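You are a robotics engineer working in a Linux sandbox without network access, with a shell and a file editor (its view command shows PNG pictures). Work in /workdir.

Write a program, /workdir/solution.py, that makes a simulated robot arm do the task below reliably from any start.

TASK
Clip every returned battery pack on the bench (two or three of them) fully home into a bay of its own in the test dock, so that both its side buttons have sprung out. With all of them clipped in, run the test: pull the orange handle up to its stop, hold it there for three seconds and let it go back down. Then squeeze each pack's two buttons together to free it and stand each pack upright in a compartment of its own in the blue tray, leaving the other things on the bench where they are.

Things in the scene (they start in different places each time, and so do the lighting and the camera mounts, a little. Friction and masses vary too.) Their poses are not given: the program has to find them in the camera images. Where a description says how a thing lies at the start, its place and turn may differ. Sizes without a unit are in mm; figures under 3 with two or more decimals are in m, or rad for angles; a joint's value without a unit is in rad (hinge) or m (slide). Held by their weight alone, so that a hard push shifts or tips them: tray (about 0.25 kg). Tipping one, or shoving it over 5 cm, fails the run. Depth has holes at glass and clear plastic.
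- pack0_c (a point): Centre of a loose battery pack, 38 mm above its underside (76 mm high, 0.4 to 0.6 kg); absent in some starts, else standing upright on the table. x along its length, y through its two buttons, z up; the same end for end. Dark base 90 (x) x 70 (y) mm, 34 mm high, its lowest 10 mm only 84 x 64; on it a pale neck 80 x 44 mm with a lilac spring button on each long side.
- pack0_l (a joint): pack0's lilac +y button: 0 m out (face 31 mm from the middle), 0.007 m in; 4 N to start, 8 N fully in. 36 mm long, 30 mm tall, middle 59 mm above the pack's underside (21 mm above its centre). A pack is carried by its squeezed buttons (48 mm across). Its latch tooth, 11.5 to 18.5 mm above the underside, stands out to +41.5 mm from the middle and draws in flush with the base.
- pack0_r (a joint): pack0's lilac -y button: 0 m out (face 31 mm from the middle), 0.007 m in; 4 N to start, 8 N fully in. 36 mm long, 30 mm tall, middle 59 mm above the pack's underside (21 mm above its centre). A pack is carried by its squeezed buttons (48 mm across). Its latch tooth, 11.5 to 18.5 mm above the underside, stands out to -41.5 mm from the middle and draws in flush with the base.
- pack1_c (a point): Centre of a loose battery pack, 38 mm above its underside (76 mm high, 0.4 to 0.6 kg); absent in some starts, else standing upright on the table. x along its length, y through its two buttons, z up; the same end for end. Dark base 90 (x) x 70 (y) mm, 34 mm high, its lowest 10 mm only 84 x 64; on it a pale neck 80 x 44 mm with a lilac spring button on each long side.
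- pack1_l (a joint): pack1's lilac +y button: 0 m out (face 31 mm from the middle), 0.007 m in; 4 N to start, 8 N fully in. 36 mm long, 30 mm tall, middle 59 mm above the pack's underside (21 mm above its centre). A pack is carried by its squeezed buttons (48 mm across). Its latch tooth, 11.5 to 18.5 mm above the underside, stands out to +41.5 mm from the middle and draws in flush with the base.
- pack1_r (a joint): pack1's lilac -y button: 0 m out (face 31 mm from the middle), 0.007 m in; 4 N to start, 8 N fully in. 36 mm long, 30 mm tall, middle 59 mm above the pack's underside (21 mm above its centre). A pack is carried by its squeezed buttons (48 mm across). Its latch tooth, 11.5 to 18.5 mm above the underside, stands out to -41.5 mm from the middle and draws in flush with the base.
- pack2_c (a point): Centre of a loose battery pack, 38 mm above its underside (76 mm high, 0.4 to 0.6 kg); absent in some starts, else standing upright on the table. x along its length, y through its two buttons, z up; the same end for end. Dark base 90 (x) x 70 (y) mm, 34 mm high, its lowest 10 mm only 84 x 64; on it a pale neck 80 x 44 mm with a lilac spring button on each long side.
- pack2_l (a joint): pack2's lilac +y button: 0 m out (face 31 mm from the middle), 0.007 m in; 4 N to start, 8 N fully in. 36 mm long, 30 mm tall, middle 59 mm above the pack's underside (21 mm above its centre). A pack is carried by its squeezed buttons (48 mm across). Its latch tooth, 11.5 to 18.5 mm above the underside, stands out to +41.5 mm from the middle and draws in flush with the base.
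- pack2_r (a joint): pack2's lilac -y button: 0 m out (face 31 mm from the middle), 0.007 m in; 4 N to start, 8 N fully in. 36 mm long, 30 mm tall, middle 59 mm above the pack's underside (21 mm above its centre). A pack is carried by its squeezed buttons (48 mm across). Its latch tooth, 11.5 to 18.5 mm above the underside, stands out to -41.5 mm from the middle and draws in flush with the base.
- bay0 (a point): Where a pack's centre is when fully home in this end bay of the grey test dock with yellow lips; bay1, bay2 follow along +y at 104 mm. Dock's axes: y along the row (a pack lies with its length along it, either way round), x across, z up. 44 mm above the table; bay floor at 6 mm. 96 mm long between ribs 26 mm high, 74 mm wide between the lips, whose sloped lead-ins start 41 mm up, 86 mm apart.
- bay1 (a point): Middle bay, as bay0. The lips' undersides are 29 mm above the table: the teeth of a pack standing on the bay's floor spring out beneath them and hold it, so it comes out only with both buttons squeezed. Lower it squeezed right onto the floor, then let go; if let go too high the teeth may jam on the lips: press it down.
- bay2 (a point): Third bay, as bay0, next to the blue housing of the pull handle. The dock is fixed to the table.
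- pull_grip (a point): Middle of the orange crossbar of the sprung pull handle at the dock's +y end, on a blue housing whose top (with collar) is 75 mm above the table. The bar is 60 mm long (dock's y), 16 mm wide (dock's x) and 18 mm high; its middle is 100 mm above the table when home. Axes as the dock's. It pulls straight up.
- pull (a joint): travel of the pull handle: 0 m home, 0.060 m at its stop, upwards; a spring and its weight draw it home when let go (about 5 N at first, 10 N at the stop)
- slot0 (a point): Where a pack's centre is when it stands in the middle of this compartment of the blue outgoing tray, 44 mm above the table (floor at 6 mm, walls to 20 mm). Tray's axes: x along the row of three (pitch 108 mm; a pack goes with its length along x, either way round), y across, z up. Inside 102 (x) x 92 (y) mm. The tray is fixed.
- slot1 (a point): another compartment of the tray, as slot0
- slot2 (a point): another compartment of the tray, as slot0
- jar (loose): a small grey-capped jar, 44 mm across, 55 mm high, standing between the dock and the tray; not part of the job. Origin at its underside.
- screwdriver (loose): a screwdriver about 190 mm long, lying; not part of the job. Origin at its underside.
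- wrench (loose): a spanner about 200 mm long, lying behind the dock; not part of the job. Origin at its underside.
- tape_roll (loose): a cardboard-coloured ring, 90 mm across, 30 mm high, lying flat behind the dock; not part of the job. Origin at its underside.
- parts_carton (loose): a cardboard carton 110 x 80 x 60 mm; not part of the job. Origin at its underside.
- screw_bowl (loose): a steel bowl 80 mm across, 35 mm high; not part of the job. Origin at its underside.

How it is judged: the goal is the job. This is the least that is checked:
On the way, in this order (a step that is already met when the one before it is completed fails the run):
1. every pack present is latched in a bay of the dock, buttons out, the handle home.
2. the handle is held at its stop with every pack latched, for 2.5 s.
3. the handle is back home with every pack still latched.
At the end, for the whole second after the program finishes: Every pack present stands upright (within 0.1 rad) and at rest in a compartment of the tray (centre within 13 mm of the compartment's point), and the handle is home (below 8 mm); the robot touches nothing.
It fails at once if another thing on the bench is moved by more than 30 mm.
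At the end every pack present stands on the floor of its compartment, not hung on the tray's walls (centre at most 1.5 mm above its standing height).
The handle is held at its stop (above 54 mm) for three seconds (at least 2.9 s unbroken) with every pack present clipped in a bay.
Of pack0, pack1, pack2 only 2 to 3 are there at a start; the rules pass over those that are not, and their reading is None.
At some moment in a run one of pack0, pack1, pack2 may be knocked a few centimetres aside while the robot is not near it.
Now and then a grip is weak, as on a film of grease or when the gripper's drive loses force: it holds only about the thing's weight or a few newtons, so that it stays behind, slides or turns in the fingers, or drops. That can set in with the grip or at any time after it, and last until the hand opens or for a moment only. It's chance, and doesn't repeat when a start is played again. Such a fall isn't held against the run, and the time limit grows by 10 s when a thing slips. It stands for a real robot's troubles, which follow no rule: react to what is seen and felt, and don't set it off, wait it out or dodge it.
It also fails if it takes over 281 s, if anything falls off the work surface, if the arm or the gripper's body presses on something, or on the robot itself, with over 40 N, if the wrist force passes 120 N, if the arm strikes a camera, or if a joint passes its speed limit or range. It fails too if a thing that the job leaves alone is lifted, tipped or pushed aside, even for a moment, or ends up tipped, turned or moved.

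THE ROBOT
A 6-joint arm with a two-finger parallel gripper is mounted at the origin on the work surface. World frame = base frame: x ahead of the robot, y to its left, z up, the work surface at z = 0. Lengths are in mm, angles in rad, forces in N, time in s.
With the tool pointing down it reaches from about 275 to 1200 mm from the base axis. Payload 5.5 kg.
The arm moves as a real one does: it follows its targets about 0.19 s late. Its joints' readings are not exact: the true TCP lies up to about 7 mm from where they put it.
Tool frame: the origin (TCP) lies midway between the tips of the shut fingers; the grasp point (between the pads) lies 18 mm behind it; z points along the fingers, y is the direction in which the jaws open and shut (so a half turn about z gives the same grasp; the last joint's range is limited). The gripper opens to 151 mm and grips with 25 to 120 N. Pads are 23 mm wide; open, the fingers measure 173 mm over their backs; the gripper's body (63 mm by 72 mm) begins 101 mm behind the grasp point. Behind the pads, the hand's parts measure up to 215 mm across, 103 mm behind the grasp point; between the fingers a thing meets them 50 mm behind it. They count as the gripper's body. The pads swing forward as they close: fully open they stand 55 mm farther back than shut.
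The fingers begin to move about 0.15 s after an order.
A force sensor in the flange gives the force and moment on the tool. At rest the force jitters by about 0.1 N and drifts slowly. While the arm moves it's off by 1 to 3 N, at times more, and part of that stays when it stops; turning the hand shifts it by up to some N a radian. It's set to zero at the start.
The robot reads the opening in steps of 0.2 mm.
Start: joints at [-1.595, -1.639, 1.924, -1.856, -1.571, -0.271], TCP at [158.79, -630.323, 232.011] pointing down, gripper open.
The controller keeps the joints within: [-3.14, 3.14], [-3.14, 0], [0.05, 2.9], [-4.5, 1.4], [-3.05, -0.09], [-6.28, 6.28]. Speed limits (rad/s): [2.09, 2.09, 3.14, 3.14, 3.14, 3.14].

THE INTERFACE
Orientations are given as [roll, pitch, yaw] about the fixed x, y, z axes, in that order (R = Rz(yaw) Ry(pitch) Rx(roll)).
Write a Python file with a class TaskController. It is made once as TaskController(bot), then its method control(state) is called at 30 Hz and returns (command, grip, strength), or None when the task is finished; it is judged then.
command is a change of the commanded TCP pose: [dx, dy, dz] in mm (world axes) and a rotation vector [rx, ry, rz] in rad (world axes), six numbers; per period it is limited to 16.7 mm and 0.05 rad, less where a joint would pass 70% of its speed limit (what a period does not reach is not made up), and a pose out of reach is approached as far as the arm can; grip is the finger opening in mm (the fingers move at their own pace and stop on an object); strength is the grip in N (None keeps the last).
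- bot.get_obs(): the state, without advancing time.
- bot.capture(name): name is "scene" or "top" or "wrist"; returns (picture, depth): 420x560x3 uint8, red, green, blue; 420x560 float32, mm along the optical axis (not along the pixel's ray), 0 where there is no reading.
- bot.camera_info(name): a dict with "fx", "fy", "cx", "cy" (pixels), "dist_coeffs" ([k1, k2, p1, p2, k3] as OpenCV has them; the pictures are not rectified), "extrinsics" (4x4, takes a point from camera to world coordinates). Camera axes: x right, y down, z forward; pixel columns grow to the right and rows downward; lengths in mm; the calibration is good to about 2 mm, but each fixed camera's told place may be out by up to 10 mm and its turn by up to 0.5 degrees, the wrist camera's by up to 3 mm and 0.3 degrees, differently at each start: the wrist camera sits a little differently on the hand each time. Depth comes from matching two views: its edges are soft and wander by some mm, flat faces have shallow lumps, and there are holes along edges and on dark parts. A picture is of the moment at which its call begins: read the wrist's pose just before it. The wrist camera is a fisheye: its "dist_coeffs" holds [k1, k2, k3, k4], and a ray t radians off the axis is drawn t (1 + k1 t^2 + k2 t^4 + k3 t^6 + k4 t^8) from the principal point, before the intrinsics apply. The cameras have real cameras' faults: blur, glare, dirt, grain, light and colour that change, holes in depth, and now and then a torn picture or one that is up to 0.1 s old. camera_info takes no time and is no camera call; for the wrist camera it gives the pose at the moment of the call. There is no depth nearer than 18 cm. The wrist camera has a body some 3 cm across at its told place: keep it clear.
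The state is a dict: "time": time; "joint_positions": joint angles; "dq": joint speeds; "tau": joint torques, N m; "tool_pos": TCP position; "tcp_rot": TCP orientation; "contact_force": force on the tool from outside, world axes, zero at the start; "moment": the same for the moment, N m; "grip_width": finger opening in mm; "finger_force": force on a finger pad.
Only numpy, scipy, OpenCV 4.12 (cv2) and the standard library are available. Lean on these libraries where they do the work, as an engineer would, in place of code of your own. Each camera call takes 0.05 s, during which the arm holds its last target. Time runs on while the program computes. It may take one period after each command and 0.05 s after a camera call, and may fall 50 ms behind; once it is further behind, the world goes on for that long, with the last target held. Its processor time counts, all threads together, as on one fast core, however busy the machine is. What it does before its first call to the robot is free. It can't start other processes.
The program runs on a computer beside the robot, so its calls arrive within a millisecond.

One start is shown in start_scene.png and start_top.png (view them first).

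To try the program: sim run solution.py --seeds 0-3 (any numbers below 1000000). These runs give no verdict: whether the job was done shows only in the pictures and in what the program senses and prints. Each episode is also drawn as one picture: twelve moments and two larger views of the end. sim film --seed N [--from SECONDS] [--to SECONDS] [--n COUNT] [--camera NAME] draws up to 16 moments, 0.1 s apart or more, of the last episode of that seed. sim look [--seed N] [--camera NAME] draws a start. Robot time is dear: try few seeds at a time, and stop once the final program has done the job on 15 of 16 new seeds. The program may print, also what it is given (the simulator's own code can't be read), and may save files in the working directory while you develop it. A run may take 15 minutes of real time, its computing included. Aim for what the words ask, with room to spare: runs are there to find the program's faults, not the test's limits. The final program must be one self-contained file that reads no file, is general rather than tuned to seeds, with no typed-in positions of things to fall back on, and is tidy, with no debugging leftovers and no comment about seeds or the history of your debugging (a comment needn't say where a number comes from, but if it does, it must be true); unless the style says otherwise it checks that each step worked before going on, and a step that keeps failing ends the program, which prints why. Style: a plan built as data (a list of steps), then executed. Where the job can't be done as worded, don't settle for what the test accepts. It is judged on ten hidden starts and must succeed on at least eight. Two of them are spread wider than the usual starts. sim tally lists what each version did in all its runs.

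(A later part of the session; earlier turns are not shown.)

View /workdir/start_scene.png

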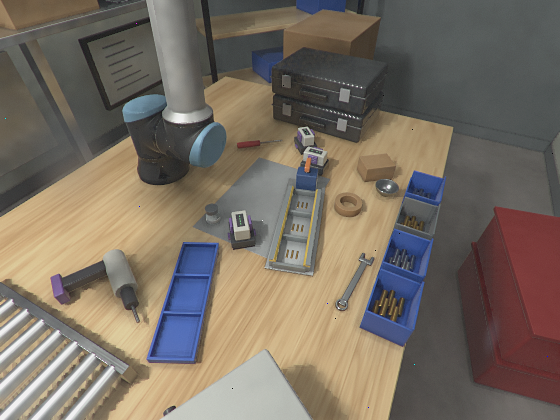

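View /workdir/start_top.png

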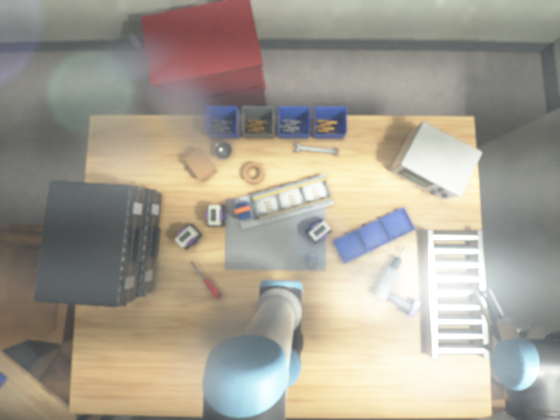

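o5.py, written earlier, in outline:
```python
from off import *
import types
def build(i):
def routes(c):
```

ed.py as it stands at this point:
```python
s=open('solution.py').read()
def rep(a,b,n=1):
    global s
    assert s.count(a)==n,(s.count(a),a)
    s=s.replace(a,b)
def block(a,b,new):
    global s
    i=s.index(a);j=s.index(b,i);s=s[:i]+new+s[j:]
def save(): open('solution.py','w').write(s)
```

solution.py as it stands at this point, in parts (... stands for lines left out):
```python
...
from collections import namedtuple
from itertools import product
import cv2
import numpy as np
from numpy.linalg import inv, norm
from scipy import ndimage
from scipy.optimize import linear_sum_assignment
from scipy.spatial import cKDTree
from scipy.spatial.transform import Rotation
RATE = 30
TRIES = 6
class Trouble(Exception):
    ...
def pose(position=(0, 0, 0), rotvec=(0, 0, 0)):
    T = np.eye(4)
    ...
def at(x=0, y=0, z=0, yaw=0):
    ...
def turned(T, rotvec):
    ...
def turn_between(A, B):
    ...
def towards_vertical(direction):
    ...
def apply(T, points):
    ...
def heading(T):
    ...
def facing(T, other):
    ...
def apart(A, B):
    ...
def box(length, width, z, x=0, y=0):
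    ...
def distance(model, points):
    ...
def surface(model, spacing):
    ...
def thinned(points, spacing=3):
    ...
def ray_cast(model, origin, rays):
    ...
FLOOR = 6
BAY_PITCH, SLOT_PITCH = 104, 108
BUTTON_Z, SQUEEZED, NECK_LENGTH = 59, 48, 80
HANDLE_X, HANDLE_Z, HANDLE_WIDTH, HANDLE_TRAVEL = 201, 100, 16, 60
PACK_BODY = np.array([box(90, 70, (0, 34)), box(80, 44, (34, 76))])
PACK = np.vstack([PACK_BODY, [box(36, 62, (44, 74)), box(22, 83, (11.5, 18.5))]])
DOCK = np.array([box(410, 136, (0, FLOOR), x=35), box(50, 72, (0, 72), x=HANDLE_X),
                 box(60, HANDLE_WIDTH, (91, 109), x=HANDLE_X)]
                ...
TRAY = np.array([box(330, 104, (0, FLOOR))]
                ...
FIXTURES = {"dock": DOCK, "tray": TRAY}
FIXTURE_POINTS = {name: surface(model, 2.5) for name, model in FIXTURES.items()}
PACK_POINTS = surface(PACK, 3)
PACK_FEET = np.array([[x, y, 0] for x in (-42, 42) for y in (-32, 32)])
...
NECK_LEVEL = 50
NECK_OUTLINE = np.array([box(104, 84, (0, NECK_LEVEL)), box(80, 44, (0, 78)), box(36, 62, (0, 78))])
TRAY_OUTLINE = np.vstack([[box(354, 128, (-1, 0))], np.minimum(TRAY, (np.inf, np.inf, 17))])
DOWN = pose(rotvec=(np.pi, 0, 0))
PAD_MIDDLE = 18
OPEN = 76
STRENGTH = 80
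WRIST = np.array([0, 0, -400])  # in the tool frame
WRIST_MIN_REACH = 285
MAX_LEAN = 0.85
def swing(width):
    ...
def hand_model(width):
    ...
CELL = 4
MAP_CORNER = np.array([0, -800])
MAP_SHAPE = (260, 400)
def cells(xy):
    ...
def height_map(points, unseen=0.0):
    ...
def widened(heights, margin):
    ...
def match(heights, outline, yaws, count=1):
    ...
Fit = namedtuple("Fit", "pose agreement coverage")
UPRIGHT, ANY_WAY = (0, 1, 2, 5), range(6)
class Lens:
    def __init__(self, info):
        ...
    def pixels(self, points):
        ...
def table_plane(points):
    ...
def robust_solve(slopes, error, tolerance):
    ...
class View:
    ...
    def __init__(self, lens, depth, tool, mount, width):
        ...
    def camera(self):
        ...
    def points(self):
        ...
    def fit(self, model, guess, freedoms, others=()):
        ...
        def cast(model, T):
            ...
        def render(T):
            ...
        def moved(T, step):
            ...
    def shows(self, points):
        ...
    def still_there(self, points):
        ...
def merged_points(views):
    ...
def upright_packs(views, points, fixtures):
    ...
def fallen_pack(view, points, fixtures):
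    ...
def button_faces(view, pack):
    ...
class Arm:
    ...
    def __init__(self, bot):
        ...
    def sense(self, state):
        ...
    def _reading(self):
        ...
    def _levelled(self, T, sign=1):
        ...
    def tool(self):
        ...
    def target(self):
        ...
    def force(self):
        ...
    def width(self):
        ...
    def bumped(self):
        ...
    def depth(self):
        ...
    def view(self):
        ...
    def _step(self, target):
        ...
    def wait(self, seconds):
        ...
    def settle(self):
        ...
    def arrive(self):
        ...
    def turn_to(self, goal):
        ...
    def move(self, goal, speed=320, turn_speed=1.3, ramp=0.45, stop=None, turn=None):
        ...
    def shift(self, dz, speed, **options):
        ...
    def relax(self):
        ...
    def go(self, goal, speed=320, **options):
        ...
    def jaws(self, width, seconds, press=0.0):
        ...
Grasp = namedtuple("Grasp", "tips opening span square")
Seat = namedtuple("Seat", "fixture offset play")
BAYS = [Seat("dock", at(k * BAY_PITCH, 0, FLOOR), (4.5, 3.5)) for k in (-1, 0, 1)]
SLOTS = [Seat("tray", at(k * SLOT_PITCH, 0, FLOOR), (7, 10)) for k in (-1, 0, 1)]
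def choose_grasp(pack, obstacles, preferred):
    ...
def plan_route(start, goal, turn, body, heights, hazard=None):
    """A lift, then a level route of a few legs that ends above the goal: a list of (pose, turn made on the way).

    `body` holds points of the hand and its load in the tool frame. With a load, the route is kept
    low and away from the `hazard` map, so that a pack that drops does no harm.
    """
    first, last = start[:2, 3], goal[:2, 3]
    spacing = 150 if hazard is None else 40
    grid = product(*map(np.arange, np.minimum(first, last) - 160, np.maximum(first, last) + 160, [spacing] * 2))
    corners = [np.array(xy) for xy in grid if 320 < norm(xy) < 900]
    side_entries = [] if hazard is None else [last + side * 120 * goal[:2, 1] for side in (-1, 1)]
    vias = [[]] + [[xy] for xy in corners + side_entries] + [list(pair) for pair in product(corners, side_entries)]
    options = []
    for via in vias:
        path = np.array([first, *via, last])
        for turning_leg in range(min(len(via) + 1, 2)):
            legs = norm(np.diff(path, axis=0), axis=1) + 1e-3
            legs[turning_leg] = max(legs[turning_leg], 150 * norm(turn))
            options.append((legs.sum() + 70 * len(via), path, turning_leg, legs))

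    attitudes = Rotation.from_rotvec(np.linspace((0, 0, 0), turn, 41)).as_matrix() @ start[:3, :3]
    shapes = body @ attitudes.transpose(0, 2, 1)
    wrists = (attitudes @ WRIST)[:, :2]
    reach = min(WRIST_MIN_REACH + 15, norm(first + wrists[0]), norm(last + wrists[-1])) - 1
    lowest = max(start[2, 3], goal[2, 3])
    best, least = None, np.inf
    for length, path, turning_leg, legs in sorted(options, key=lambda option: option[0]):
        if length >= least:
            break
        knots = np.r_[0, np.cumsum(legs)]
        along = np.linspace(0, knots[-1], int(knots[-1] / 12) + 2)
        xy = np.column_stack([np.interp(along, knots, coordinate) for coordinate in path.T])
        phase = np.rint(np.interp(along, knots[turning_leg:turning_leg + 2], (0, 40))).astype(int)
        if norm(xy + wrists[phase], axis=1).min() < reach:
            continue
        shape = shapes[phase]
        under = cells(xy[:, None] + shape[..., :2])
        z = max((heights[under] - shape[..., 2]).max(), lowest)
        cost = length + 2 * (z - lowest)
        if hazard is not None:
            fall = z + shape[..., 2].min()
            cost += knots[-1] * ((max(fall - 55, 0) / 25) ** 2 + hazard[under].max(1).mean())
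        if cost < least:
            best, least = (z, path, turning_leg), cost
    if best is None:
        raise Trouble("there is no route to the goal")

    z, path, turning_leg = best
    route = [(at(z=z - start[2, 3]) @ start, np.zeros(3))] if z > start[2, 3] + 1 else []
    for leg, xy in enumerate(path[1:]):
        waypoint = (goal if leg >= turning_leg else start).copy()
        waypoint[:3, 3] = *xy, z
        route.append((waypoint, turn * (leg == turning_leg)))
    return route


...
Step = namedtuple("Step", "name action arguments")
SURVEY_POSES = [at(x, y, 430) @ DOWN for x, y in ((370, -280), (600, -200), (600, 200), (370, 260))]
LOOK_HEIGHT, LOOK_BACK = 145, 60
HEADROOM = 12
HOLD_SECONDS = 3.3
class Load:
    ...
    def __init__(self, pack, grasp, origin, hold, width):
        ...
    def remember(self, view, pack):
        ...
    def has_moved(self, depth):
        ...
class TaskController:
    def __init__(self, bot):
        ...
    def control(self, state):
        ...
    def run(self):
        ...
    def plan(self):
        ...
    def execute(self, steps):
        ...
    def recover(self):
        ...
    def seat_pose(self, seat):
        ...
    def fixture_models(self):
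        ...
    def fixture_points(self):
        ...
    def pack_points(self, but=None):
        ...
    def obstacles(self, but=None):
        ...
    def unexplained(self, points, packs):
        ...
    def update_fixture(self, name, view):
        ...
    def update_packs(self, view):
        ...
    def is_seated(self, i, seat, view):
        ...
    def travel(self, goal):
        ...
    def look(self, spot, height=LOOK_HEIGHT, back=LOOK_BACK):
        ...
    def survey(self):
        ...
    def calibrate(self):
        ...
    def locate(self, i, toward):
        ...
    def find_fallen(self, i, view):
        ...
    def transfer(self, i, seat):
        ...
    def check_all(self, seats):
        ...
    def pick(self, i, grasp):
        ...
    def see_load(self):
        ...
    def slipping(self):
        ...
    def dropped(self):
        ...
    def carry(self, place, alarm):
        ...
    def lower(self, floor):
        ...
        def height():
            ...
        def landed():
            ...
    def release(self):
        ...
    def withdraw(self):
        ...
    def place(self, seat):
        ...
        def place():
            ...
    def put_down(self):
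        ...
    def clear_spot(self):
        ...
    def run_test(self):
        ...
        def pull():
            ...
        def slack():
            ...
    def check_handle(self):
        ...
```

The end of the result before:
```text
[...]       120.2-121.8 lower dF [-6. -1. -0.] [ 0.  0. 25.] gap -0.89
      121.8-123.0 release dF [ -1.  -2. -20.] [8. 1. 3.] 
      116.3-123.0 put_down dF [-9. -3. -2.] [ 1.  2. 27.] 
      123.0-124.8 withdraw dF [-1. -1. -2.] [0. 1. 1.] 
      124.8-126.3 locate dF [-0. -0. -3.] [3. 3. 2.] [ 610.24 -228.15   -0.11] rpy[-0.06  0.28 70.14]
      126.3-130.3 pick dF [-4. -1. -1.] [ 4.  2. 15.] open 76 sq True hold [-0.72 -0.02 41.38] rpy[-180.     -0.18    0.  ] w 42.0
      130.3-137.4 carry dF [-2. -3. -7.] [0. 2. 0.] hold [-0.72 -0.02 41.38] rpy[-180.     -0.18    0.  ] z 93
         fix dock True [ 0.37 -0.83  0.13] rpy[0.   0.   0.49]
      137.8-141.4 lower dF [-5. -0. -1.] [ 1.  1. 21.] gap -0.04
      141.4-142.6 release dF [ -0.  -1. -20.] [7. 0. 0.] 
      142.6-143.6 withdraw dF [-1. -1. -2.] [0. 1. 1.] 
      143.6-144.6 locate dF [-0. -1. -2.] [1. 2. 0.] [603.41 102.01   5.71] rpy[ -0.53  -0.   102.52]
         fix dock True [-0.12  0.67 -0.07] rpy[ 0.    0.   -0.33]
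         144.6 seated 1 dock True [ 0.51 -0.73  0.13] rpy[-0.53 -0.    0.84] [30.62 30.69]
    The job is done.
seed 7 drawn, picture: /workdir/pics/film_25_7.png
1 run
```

```bash
cd /workdir; cat > o6.py <<'E'
from o5 import *
for i in(654819,655516,541969):
    c=build(i);P=c.clutter;q=P[P[:,2]>260];print(len(P),len(q),q[::max(1,len(q)//8)].round())
E
python3 o6.py; sed -n '/def carry/,/def lower/p' solution.py
```

```text
68871 0 []
69885 0 []
71276 0 []
    def carry(self, place, alarm):
        """Lift the held pack and bring it to just above a place, unless the alarm comes true."""
        arm, load = self.arm, self.load
        goal = place @ inv(load.hold)
        heights = widened(height_map(self.obstacles(but=load.pack)), 8) + HEADROOM
        loose = [apply(T, PACK_POINTS) for i, T in enumerate(self.packs) if i != load.pack and T[2, 3] < FLOOR / 2]
        hazard = np.maximum.reduce([2 * (height_map(self.fixture_points()) > 10),
                                    8 * (widened(height_map(self.clutter), 24) > 0)]
                                   + [8 * (widened(height_map(points), 50) > 0) for points in loose])
        body = np.vstack([apply(load.hold, surface(PACK_BODY[:1], 18)), apply(load.hold, PACK_FEET * 0.7 + (0, 0, 76)),
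                          surface(hand_model(arm.width)[4:], 100)])
        for waypoint, turn in plan_route(arm.target, goal, arm.turn_to(goal), body, heights, hazard):
            speed = 50 if apart(waypoint, arm.target) < 1 else 180
            if not (yield from arm.move(waypoint, speed, 1.0, turn=turn, stop=lambda: arm.bumped() or alarm())):
                if arm.bumped():
                    yield from arm.relax()
                    raise Trouble("the pack caught on something")
                raise Trouble("the pack slipped")
        yield from arm.settle()

    def lower(self, floor):
```

```bash
cd /workdir; python3 - <<'E'
from ed import *
rep("hazard[under].max(1).mean()","hazard[under][:, load].max(1).mean()")
rep("    lowest = max(start[2, 3], goal[2, 3])\n","    load = body[:, 2] > -45\n    lowest = max(start[2, 3], goal[2, 3])\n")
save()
E
python3 o5.py; awk 'length>120{print FILENAME":"FNR": "length}' solution.py; sed -n '/^class Arm/,$p' solution.py
```

```text
['54/0.16', '52/0.52', '52/0.56', '52/0.37', '52/0.41', '52/0.61']
['52/0.07', '52/0.06', '52/0.37', '52/0.54']
['53/0.27', '52/0.52', '52/0.39', '52/0.48']
['52/0.40', '53/0.60', '52/0.30', '52/0.21', '52/0.54', '52/0.74']
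['52/0.31', '52/0.44', '52/0.60', '52/0.26', '52/0.40', '52/0.56']
['52/0.21', '52/0.50', '52/0.25', '52/0.46', '52/0.69', '52/0.79']
['52/0.16', '52/0.64', '52/0.39', '52/0.43', '52/0.50', '52/0.74']
['52/0.11', '52/0.25', '52/0.50', '52/0.62', '52/0.78', '52/0.90']
['52/0.17', '52/0.26', '52/0.36', '52/0.30', '52/0.45', '52/0.58']
solution.py:276: 121
solution.py:760: 122
class Arm:
    """Motions and senses. Each motion is a generator of commands, one per control period."""

    def __init__(self, bot):
        self.bot = bot
        self.state = bot.get_obs()
        self.lens = Lens(bot.camera_info("wrist"))
        self.mount = inv(self._reading()) @ np.asarray(bot.camera_info("wrist")["extrinsics"])
        self.command = self._reading()
        self.grip = OPEN
        self.plane = np.zeros(3)
        self.steady_force = self.force

    def sense(self, state):
        self.state = state
        self.steady_force = self.steady_force + 0.08 * (self.force - self.steady_force)

    def _reading(self):
        return pose(self.state["tool_pos"], Rotation.from_euler("xyz", self.state["tcp_rot"]).as_rotvec())

    def _levelled(self, T, sign=1):
        """From the robot's frame to the table frame, or back with sign -1."""
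        slope_x, slope_y, z = sign * self.plane
        return at(z=-z) @ turned(T, (-slope_y, slope_x, 0))

    @property
    def tool(self):
        return self._levelled(self._reading())

    @property
    def target(self):
        return self._levelled(self.command)

    @property
    def force(self):
        return np.array(self.state["contact_force"], float)

    @property
    def width(self):
        return self.state["grip_width"]

    def bumped(self):
        return norm(self.force - self.steady_force) > 12

    def depth(self):
        return np.asarray(self.bot.capture("wrist")[1], np.float32)

    def view(self):
        """Take a picture, and level the table frame on it."""
        for _ in range(3):
            self.state = self.bot.get_obs()
            depth, tool = self.depth(), self._reading()
            coarse = (self.lens.rays * depth[..., None])[::4, ::4][depth[::4, ::4] > 0]
            plane = table_plane(apply(at(*-tool[:2, 3]) @ tool @ self.mount, coarse))
            if plane is not None:
                self.plane = plane
                break
        return View(self.lens, depth, self.tool, self.mount, self.width)

    def _step(self, target):
        command = self._levelled(target, -1)
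        change = np.r_[command[:3, 3] - self.command[:3, 3], turn_between(self.command, command)]
        self.command = command
        return change

    def wait(self, seconds):
        for _ in range(round(seconds * RATE)):
            yield np.zeros(6)

    def settle(self):
        yield from self.wait(0.2)
        for _ in range(RATE):
            before = self.tool
            yield np.zeros(6)
            if norm(self.tool[:3, 3] - before[:3, 3]) < 0.1 and norm(turn_between(before, self.tool)) < 4e-4:
                return

    def arrive(self):
        """Settle after a free move, and make sure that the arm did follow."""
        yield from self.settle()
        if norm((self.tool - self.target)[:3, 3]) > 4 or norm(turn_between(self.tool, self.target)) > 0.02:
            self.command = self._reading()
            raise Trouble("the arm did not get to where it was sent")

    def turn_to(self, goal):
        """The rotation vector to the goal, the long way round if the last joint would wind up."""
        turn = turn_between(self.target, goal)
        joints = self.state["joint_positions"]
        if abs(joints[0] - joints[5] + turn[2]) > 4.5 and abs(turn[2]) > 0.5:
            turn *= 1 - 2 * np.pi / norm(turn)
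        return turn

    def move(self, goal, speed=320, turn_speed=1.3, ramp=0.45, stop=None, turn=None):
        """Go straight to a pose. Returns False, having stopped, as soon as stop() is true."""
        start = self.target
        shift = goal[:3, 3] - start[:3, 3]
        turn = self.turn_to(goal) if turn is None else turn
        periods = int(RATE * max(norm(shift) / speed, norm(turn) / turn_speed)) + 1
        progress = np.cumsum(np.convolve(np.ones(periods), np.hanning(round(ramp * RATE) + 3)[1:-1]))
        for share in progress / progress[-1]:
            if stop and stop():
                return False
            yield self._step(pose(shift * share) @ turned(start, turn * share))
        return True

    def shift(self, dz, speed, **options):
        return (yield from self.move(at(z=dz) @ self.target, speed, **options))

    def relax(self):
        """Draw the target back to where the tool is, so that the arm stops pushing."""
        yield from self.move(self.tool, 300, ramp=0)

    def go(self, goal, speed=320, **options):
        """A move that should meet nothing."""
        if not (yield from self.move(goal, speed, stop=self.bumped, **options)):
            yield from self.relax()
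            raise Trouble("the hand met something on its way")

    def jaws(self, width, seconds, press=0.0):
        """Change the opening while the fingertips keep their place, or advance by `press`."""
        start, opening = self.target, self.width
        for share in np.linspace(0, 1, round(seconds * RATE) + 1)[1:]:
            self.grip = opening + share * (width - opening)
            yield self._step(start @ at(z=swing(self.grip) - swing(opening) + share * press))


# ---------------------------------------------------------------- grasps and routes

Grasp = namedtuple("Grasp", "tips opening span square")
Seat = namedtuple("Seat", "fixture offset play")
BAYS = [Seat("dock", at(k * BAY_PITCH, 0, FLOOR), (4.5, 3.5)) for k in (-1, 0, 1)]
SLOTS = [Seat("tray", at(k * SLOT_PITCH, 0, FLOOR), (7, 10)) for k in (-1, 0, 1)]


def choose_grasp(pack, obstacles, preferred):
    """The plainest grasp that clears the obstacles, its x axis towards that of `preferred` if it can be.

    A pack is taken by its buttons, or by the ends of its neck where they are out of reach. A grasp
    is square if the pack can go from it straight into a bay.
    """
    obstacles = thinned(obstacles[norm(obstacles[:, :2] - pack[:2, 3], axis=1) < 550])
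    options = []
    pitches = (0, -0.4, 0.4, -0.8, 0.8, -1.4, 1.4)
    for quarter, pitch, up, along, narrow in product(range(4), pitches, (2, 8, 13), (0, -7, 7), (0, 1)):
        by_ends = quarter % 2
        tips = (pack @ at(yaw=quarter * np.pi / 2) @ pose((along, 0, BUTTON_Z + up), (0, pitch, 0))
                @ DOWN @ at(z=PAD_MIDDLE))
        lean = np.arccos(np.clip(-tips[2, 2], -1, 1))
        cost = (3 * by_ends + 3 * abs(pitch) + 8 * max(lean - 0.45, 0) + 0.08 * up + 0.12 * abs(along) + 0.5 * narrow
                + 0.4 * (tips[:3, 0] @ preferred[:3, 0] < 0))
        opening, span = (102, NECK_LENGTH) if by_ends else (OPEN, SQUEEZED)
        if lean < MAX_LEAN and norm(apply(tips, WRIST)[:2]) > WRIST_MIN_REACH:
            options.append((cost, Grasp(tips, opening - 6 * narrow, span, not by_ends and pitch == 0)))
    best, least = None, np.inf
    for cost, grasp in sorted(options, key=lambda option: option[0]):
        if cost >= least:
            break
        tool = grasp.tips @ at(z=swing(grasp.opening))
        hand = hand_model(grasp.opening)
        gaps = np.r_[distance(hand, apply(inv(tool), obstacles)), [99] * 3]
        clearance = min(np.partition(gaps, 2)[2], apply(tool, surface(hand, 500))[:, 2].min())
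        camera_clearance = distance(hand[-1:], apply(inv(tool), obstacles)).min(initial=99)
        cost += 0.6 * max(7 - clearance, 0) + 0.1 * max(25 - camera_clearance, 0)
        if clearance > 1 and cost < least:
            best, least = grasp, cost
    if best is None:
        raise Trouble("there is no way to grasp the pack as it lies")
    return best


def plan_route(start, goal, turn, body, heights, hazard=None):
    """A lift, then a level route of a few legs that ends above the goal: a list of (pose, turn made on the way).

    `body` holds points of the hand and its load in the tool frame. With a load, the route is kept
    low and away from the `hazard` map, so that a pack that drops does no harm.
    """
    first, last = start[:2, 3], goal[:2, 3]
    spacing = 150 if hazard is None else 40
    grid = product(*map(np.arange, np.minimum(first, last) - 160, np.maximum(first, last) + 160, [spacing] * 2))
    corners = [np.array(xy) for xy in grid if 320 < norm(xy) < 900]
    side_entries = [] if hazard is None else [last + side * 120 * goal[:2, 1] for side in (-1, 1)]
    vias = [[]] + [[xy] for xy in corners + side_entries] + [list(pair) for pair in product(corners, side_entries)]
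    options = []
    for via in vias:
        path = np.array([first, *via, last])
        for turning_leg in range(min(len(via) + 1, 2)):
            legs = norm(np.diff(path, axis=0), axis=1) + 1e-3
            legs[turning_leg] = max(legs[turning_leg], 150 * norm(turn))
            options.append((legs.sum() + 70 * len(via), path, turning_leg, legs))

    attitudes = Rotation.from_rotvec(np.linspace((0, 0, 0), turn, 41)).as_matrix() @ start[:3, :3]
    shapes = body @ attitudes.transpose(0, 2, 1)
    wrists = (attitudes @ WRIST)[:, :2]
    reach = min(WRIST_MIN_REACH + 15, norm(first + wrists[0]), norm(last + wrists[-1])) - 1
    load = body[:, 2] > -45
    lowest = max(start[2, 3], goal[2, 3])
    best, least = None, np.inf
    for length, path, turning_leg, legs in sorted(options, key=lambda option: option[0]):
        if length >= least:
            break
        knots = np.r_[0, np.cumsum(legs)]
        along = np.linspace(0, knots[-1], int(knots[-1] / 12) + 2)
        xy = np.column_stack([np.interp(along, knots, coordinate) for coordinate in path.T])
        phase = np.rint(np.interp(along, knots[turning_leg:turning_leg + 2], (0, 40))).astype(int)
        if norm(xy + wrists[phase], axis=1).min() < reach:
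            continue
        shape = shapes[phase]
        under = cells(xy[:, None] + shape[..., :2])
        z = max((heights[under] - shape[..., 2]).max(), lowest)
        cost = length + 2 * (z - lowest)
        if hazard is not None:
            fall = z + shape[..., 2].min()
            cost += knots[-1] * ((max(fall - 55, 0) / 25) ** 2 + hazard[under][:, load].max(1).mean())
        if cost < least:
            best, least = (z, path, turning_leg), cost
    if best is None:
        raise Trouble("there is no route to the goal")

    z, path, turning_leg = best
    route = [(at(z=z - start[2, 3]) @ start, np.zeros(3))] if z > start[2, 3] + 1 else []
    for leg, xy in enumerate(path[1:]):
        waypoint = (goal if leg >= turning_leg else start).copy()
        waypoint[:3, 3] = *xy, z
        route.append((waypoint, turn * (leg == turning_leg)))
    return route


# ---------------------------------------------------------------- the job

Step = namedtuple("Step", "name action arguments")
SURVEY_POSES = [at(x, y, 430) @ DOWN for x, y in ((370, -280), (600, -200), (600, 200), (370, 260))]
LOOK_HEIGHT, LOOK_BACK = 145, 60
HEADROOM = 12
HOLD_SECONDS = 3.3


class Load:
    """A pack in the fingers: `hold` is its pose in the tool frame, `origin` the pose it was taken from."""

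    def __init__(self, pack, grasp, origin, hold, width):
        self.pack, self.grasp, self.origin, self.hold, self.width = pack, grasp, origin, hold, width
        self.face = None
        self.next_look = 0

    def remember(self, view, pack):
        """Note which pixels show the pack's top, and their depth."""
        local = apply(inv(pack) @ view.camera, view.rays * view.depth[..., None])
        pixels = (abs(local - (0, 0, 76)) < (35, 16, 3)).all(-1)
        self.face = (pixels, view.depth[pixels]) if pixels.sum() > 300 else None

    def has_moved(self, depth):
        pixels, before = self.face
        seen = depth[pixels] > 0
        return seen.mean() < 0.1 or np.percentile(abs(depth[pixels] - before)[seen], 70) > 3


class TaskController:
    def __init__(self, bot):
        self.arm = Arm(bot)
        self.fixtures = {}
        self.packs = []
        self.clutter = np.empty((0, 3))
        self.inland = None  # for each cell of the map, how far it lies inside the surveyed area
        self.load = None
        self.program = self.run()

    def control(self, state):
        self.arm.sense(state)
        command = next(self.program, None)
        return None if command is None else (command, self.arm.grip, STRENGTH)

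    # ---- the plan and its execution

    def run(self):
        preparation = [Step("survey the bench", self.survey, ()),
                       Step("calibrate the wrist camera", self.calibrate, ())]
        if (yield from self.execute(preparation)) and (yield from self.execute(self.plan())):
            print("The job is done.")

    def plan(self):
        packs = range(len(self.packs))
        return ([Step(f"clip pack {i} into its bay", self.transfer, (i, BAYS[i])) for i in packs]
                + [Step("check the dock", self.check_all, (BAYS,)),
                   Step("run the test", self.run_test, ()),
                   Step("check that the handle is home", self.check_handle, ())]
                + [Step(f"stand pack {i} in the tray", self.transfer, (i, SLOTS[i])) for i in packs]
                + [Step("check the tray", self.check_all, (SLOTS,))])

    def execute(self, steps):
        for step in steps:
            for attempt in range(TRIES):
                try:
                    if attempt:
                        yield from self.recover()
                    yield from step.action(*step.arguments)
                    break
                except Trouble as trouble:
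                    print(f"{self.arm.state['time']:.1f} s, {step.name}: {trouble}")
            else:
                print(f"Stopping: could not {step.name} in {TRIES} tries.")
                return False
        return True

    def recover(self):
        """Put down whatever is held, let go and draw the hand back."""
        if self.load:
            yield from self.put_down()
        elif self.arm.tool[2, 3] < 200:
            self.arm.grip = max(self.arm.grip, 70 if self.arm.width > 30 else 44)
            yield from self.arm.wait(0.5)
        yield from self.withdraw()

    # ---- what is known of the bench

    def seat_pose(self, seat):
        return self.fixtures[seat.fixture] @ seat.offset

    def fixture_models(self):
        return [(FIXTURES[name], T) for name, T in self.fixtures.items()]

    def fixture_points(self):
        return np.vstack([apply(T, FIXTURE_POINTS[name]) for name, T in self.fixtures.items()])

    def pack_points(self, but=None):
        return np.vstack([apply(T, PACK_POINTS) for i, T in enumerate(self.packs) if i != but] + [np.empty((0, 3))])

    def obstacles(self, but=None):
< truncated lines 339-432 >
...s not seen clearly")
            seen.append(fit.pose)
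        error = np.r_[(seen[1] - seen[0])[:2, 3] / 2, 0]
        if norm(error) > 9:
            raise Trouble("the two views of the dock disagree")
        self.fixtures["dock"] = pose(-error) @ seen[1]
        correction = -error @ view.tool[:3, :3]
        self.arm.mount = pose(correction) @ self.arm.mount
        survey_shift = pose(DOWN[:3, :3] @ correction)
        self.fixtures["tray"] = survey_shift @ self.fixtures["tray"]
        self.packs = [survey_shift @ T for T in self.packs]
        self.clutter = apply(survey_shift, self.clutter)

    def locate(self, i, toward):
        """Find pack i at or near where it was last known to be. Returns a close view of it."""
        spot = facing(self.packs[i], toward)
        for height, back in ((LOOK_HEIGHT, LOOK_BACK), (280, 30), (430, 0)):
            view = yield from self.look(spot, height, back)
            if i in self.update_packs(view) or i in self.update_packs(view := self.arm.view()):
                if height == LOOK_HEIGHT:
                    return view
                break
            if self.find_fallen(i, view):
                break
        else:
            raise Trouble("the pack is nowhere to be seen")
        centre = apply(self.packs[i], np.array([0, 0, 38]))
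        view = yield from self.look(at(*centre, heading(spot)))
        fit = view.fit(PACK, self.packs[i], ANY_WAY, self.fixture_models())
        if fit.agreement < 0.85:
            raise Trouble("the pack is not seen clearly")
        self.packs[i] = fit.pose
        return view

    def find_fallen(self, i, view):
        """Look for pack i among the points that were not there at the survey."""
        points = self.unexplained(view.points(), [T for j, T in enumerate(self.packs) if j != i])
        under = cells(points[:, :2])
        new = points[:, 2] > widened(height_map(self.clutter), 8)[under] + 10
        points = points[new & (points[:, 2] < 170) & (self.inland[under] > 30)]
        labels = ndimage.label(widened(height_map(points), 4) > 0)[0]
        areas = np.bincount(labels.ravel()) * CELL ** 2
        blobs = [points[labels[cells(points[:, :2])] == k] for k in range(1, len(areas)) if areas[k] > 2500]
        for blob in sorted(blobs, key=lambda blob: norm(blob.mean(0) - self.packs[i][:3, 3]))[:2]:
            found = fallen_pack(view, blob, self.fixture_models())
            if found is not None:
                self.packs[i] = found
                return True
        return False

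    # ---- moving packs

    def transfer(self, i, seat):
        """Bring pack i from wherever it is into a seat."""
        for moves_left in (2, 1, 0):
            view = yield from self.locate(i, self.seat_pose(seat) if seat.fixture == "dock" else self.arm.target)
            if apart(self.packs[i], self.seat_pose(seat)) < 30:
                self.update_fixture(seat.fixture, view)
                if self.is_seated(i, seat, view):
                    return
            if not moves_left:
                raise Trouble("the pack is not properly in its place")
            others = self.unexplained(view.points(), self.packs)
            grasp = choose_grasp(self.packs[i], np.vstack([self.obstacles(but=i), others]), self.seat_pose(seat))
            yield from self.pick(i, grasp)
            if grasp.square:
                yield from self.place(seat)
            else:
                yield from self.put_down()
            yield from self.withdraw()

    def check_all(self, seats):
        """Look at all the packs together, and put right any that is not in its seat."""
        fixture = seats[0].fixture
        middle = np.mean([self.seat_pose(seat) for seat in seats[:len(self.packs)]], axis=0)
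        view = yield from self.look(middle @ at(yaw=-np.pi / 2), 190)
        seen = self.update_packs(view)
        self.update_fixture(fixture, view)
        for i in [i for i in range(len(self.packs)) if i not in seen or not self.is_seated(i, seats[i], view)]:
            yield from self.transfer(i, seats[i])

    def pick(self, i, grasp):
        arm = self.arm
        arm.grip = grasp.opening
        tool = grasp.tips @ at(z=swing(grasp.opening))
        above = tool @ at(z=-55)
        if norm(turn_between(arm.target, tool)) > 0.25 or apart(arm.target, above) > 1.6 * LOOK_BACK:
            yield from self.travel(at(z=max(LOOK_HEIGHT - above[2, 3], 0)) @ above)
        else:
            yield from arm.go(at(z=max(arm.target[2, 3] - 25 - above[2, 3], 0)) @ above, 200)
        if arm.target[2, 3] > above[2, 3] + 1 and tool[2, 2] > -0.99:
            yield from arm.go(above, 100)
        yield from arm.go(tool, 70)
        yield from arm.settle()
        yield from arm.jaws(grasp.span - 8, 0.6, press=-0.8)
        arm.grip = grasp.span - 28
        yield from arm.wait(0.3)
        if not -10 < arm.width - grasp.span < 2 or arm.state["finger_force"] < STRENGTH / 2:
            yield from arm.jaws(grasp.opening, 0.4)
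            raise Trouble("the fingers did not get a firm hold")
        self.load = Load(i, grasp, self.packs[i], inv(arm.target) @ self.packs[i], arm.width)
        self.see_load()

    def see_load(self):
        """Measure how the pack sits in the fingers. Returns the view, or None if the pack is not seen there."""
        load, view = self.load, self.arm.view()
        freedoms = (0, 1, 2, 4 if load.grasp.span == SQUEEZED else 3)
        for slide, twist in ((0, 0), (10, 0), (22, 0), (6, 0.25), (6, -0.25)):
            guess = view.tool @ pose((0, 0, slide - PAD_MIDDLE), (0, twist, 0)) @ at(z=PAD_MIDDLE) @ load.hold
            fit = view.fit(PACK_BODY, guess, freedoms)
            if fit.agreement > 0.78 and fit.coverage > 0.2:
                load.hold = inv(view.tool) @ fit.pose
                load.remember(view, fit.pose)
                self.packs[load.pack] = fit.pose
                return view
        self.packs[load.pack] = view.tool @ load.hold
        return None

    def slipping(self):
        """Whether the grip has slackened or, by an occasional picture, the pack has moved in the fingers."""
        arm, load = self.arm, self.load
        if arm.state["finger_force"] < STRENGTH / 2 or abs(arm.width - load.width) > 2.5:
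            return True
        if load.face is not None and arm.state["time"] > load.next_look:
            load.next_look = arm.state["time"] + 0.3
            return load.has_moved(arm.depth()) and load.has_moved(arm.depth())
        return False

    def dropped(self):
        return self.arm.width < self.load.grasp.span - 15

    def carry(self, place, alarm):
        """Lift the held pack and bring it to just above a place, unless the alarm comes true."""
        arm, load = self.arm, self.load
        goal = place @ inv(load.hold)
        heights = widened(height_map(self.obstacles(but=load.pack)), 8) + HEADROOM
        loose = [apply(T, PACK_POINTS) for i, T in enumerate(self.packs) if i != load.pack and T[2, 3] < FLOOR / 2]
        hazard = np.maximum.reduce([2 * (height_map(self.fixture_points()) > 10),
                                    8 * (widened(height_map(self.clutter), 24) > 0)]
                                   + [8 * (widened(height_map(points), 50) > 0) for points in loose])
        body = np.vstack([apply(load.hold, surface(PACK_BODY[:1], 18)), apply(load.hold, PACK_FEET * 0.7 + (0, 0, 76)),
                          surface(hand_model(arm.width)[4:], 100)])
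        for waypoint, turn in plan_route(arm.target, goal, arm.turn_to(goal), body, heights, hazard):
            speed = 50 if apart(waypoint, arm.target) < 1 else 180
            if not (yield from arm.move(waypoint, speed, 1.0, turn=turn, stop=lambda: arm.bumped() or alarm())):
                if arm.bumped():
                    yield from arm.relax()
                    raise Trouble("the pack caught on something")
                raise Trouble("the pack slipped")
        yield from arm.settle()

    def lower(self, floor):
        """Lower the held pack until it is felt to stand. Returns its height above the floor."""
        arm = self.arm
        hanging = arm.force[2]

        def height():
            return apply(arm.tool @ self.load.hold, PACK_FEET)[:, 2].min() - floor

        def landed():
            return arm.force[2] - hanging > 8

        gap = height()
        if gap < 5 or (yield from arm.shift(4 - gap, 35, ramp=0.3, stop=landed)):
            yield from arm.shift(-max(min(gap, 4), 0) - 3, 8, ramp=0, stop=landed)
        else:
            yield from arm.relax()
        yield from arm.settle()
        self.see_load()
        return height()

    def release(self):
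        """Open the fingers, keeping the pack pressed down while its buttons spring out."""
        opening = self.load.grasp.opening
        if not self.dropped():
            yield from self.arm.jaws(opening, 0.8, press=0.5)
        self.load = None
        self.arm.grip = opening
        yield from self.arm.wait(0.3)

    def withdraw(self):
        arm = self.arm
        if arm.target[2, 3] < LOOK_HEIGHT - 20:
            if arm.target[2, 2] > -0.99:
                yield from arm.go(arm.target @ at(z=-55), 100)
            yield from arm.go(at(z=max(LOOK_HEIGHT - arm.target[2, 3], 0)) @ arm.target, 200)

    def place(self, seat):
        arm, load = self.arm, self.load

        def place():
            spot = self.seat_pose(seat)
            return spot if (spot @ inv(load.hold))[:3, 0] @ spot[:3, 0] > 0 else spot @ at(yaw=np.pi)

        yield from self.carry(place(), self.slipping)
        for _ in range(3):
            view = self.see_load()
            if view is None or self.dropped():
                raise Trouble("the pack is not seen in the fingers")
            self.update_fixture(seat.fixture, view)
            pack = self.packs[load.pack]
            spot = place()
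            yield from arm.go(at(z=pack[2, 3] - spot[2, 3]) @ spot @ inv(pack) @ arm.target, 40, ramp=0.2)
            gap = yield from self.lower(spot[2, 3])
            if gap < 2.5:
                yield from self.release()
                return
            yield from arm.go(at(z=max(pack[2, 3] - spot[2, 3] - gap, 0)) @ arm.target, 50)
            yield from arm.settle()
        raise Trouble("the pack does not go down into its place")

    def put_down(self):
        """Stand the held pack where it came from if it is still over it, else on the nearest clear table."""
        load = self.load
        yield from self.arm.settle()
        self.see_load()
        floor = 0
        if load.grasp.square and apart(self.packs[load.pack], load.origin) < 6:
            floor = apply(load.origin, PACK_FEET)[:, 2].min()
        elif not self.dropped():
            try:
                yield from self.carry(self.clear_spot(), self.dropped)
            except Trouble as trouble:
                print(f"While putting the pack down: {trouble}")
        if not self.dropped():
            yield from self.lower(floor)
        yield from self.release()

    def clear_spot(self):
        """A pose for the held pack on the nearest free piece of table that the hand can get to.

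        It is upright, or as near to it as the hand can lean: from there the pack falls onto its base.
        """
        load, pack = self.load, self.packs[self.load.pack]
        upright = turned(pack, towards_vertical(pack[:3, 2]))
        lean = towards_vertical(-(upright @ inv(load.hold))[:3, 2])
        attitude = turned(upright, lean * max(1 - MAX_LEAN / (norm(lean) + 1e-9), 0))
        attitude[:3, 3] = 0, 0, -(PACK_FEET @ attitude[2, :3]).min()
        heights = height_map(self.obstacles(but=load.pack))
        free = (ndimage.distance_transform_edt(heights == 0) * CELL > 72) & (self.inland > 60)
        xy = MAP_CORNER + CELL * (2 * np.argwhere(free[::2, ::2]) + 0.5)
        heights = widened(heights, 20)
        options = []
        for turn in np.radians((0, 60, -60, 120, -120, 180)):
            tool = at(yaw=turn) @ attitude @ inv(load.hold)
            hand = apply(tool, surface(hand_model(load.grasp.opening), 50))
            fits = ((heights[cells(xy[:, None] + hand[:, :2])] < hand[:, 2] - 5).all(1) & (norm(xy, axis=1) > 340)
                    & (norm(xy + apply(tool, WRIST)[:2], axis=1) > WRIST_MIN_REACH + 40))
            options += [(norm(spot - pack[:2, 3]) + 100 * abs(turn), *spot, turn) for spot in xy[fits]]
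            if options and min(options)[0] < 100 * (abs(turn) + 1):
                break
        if not options:
            raise Trouble("there is no free place on the table")
        _, x, y, turn = min(options)
        return at(x, y, 0, turn) @ attitude

    # ---- the test

    def run_test(self):
        arm = self.arm
        view = yield from self.look(self.fixtures["dock"] @ at(HANDLE_X), LOOK_HEIGHT + 20)
        if not self.update_fixture("dock", view):
            raise Trouble("the handle is not seen clearly")
        tips = self.fixtures["dock"] @ at(HANDLE_X, 0, HANDLE_Z - PAD_MIDDLE + 1) @ DOWN
        arm.grip = 44
        yield from arm.go(at(z=55) @ tips, 200)
        yield from arm.go(tips, 70)
        yield from arm.settle()
        empty = arm.force[2]
        yield from arm.jaws(HANDLE_WIDTH - 2, 0.4)
        arm.grip = 0
        yield from arm.wait(0.4)
        home, width = arm.tool[2, 3], arm.width

        def pull():
            return empty - arm.force[2]

        def slack():
            return arm.state["finger_force"] < STRENGTH / 2 or abs(arm.width - width) > 2.5

        if abs(width - HANDLE_WIDTH) > 8 or slack():
            raise Trouble("the fingers did not get a firm hold")
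        if not (yield from arm.shift(HANDLE_TRAVEL - 3, 45, stop=lambda: slack() or pull() > 30)):
            yield from arm.relax()
            raise Trouble("the handle slipped or stuck on its way up")
        yield from arm.settle()
        spring = pull()
        if spring > 4:
            yield from arm.shift(20, 3.5, ramp=0, stop=lambda: slack() or pull() > spring + 7)
        if slack() or pull() < spring + 6 or arm.tool[2, 3] - home < HANDLE_TRAVEL - 4:
            raise Trouble("the handle did not reach its stop")
        since = arm.state["time"]
        while arm.state["time"] - since < HOLD_SECONDS:
            if slack() or pull() < spring + 3:
                raise Trouble("the handle slipped from its stop")
            yield np.zeros(6)
        yield from arm.move(at(z=2 - HANDLE_TRAVEL) @ arm.tool, 45, stop=lambda: slack() or pull() < -6)
        yield from arm.settle()
        arm.grip = 44
        yield from arm.wait(0.5)
        yield from self.withdraw()

    def check_handle(self):
        handle = self.fixtures["dock"] @ at(HANDLE_X)
        view = yield from self.look(handle, LOOK_HEIGHT + 20)
        points = apply(inv(handle), view.points())
        top = points[(abs(points[:, :2]) < (25, 5)).all(1), 2]
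        if len(top) < 20 or abs(np.median(top) - HANDLE_Z - 9) > 4:
            raise Trouble("the handle is not seen at home")
```

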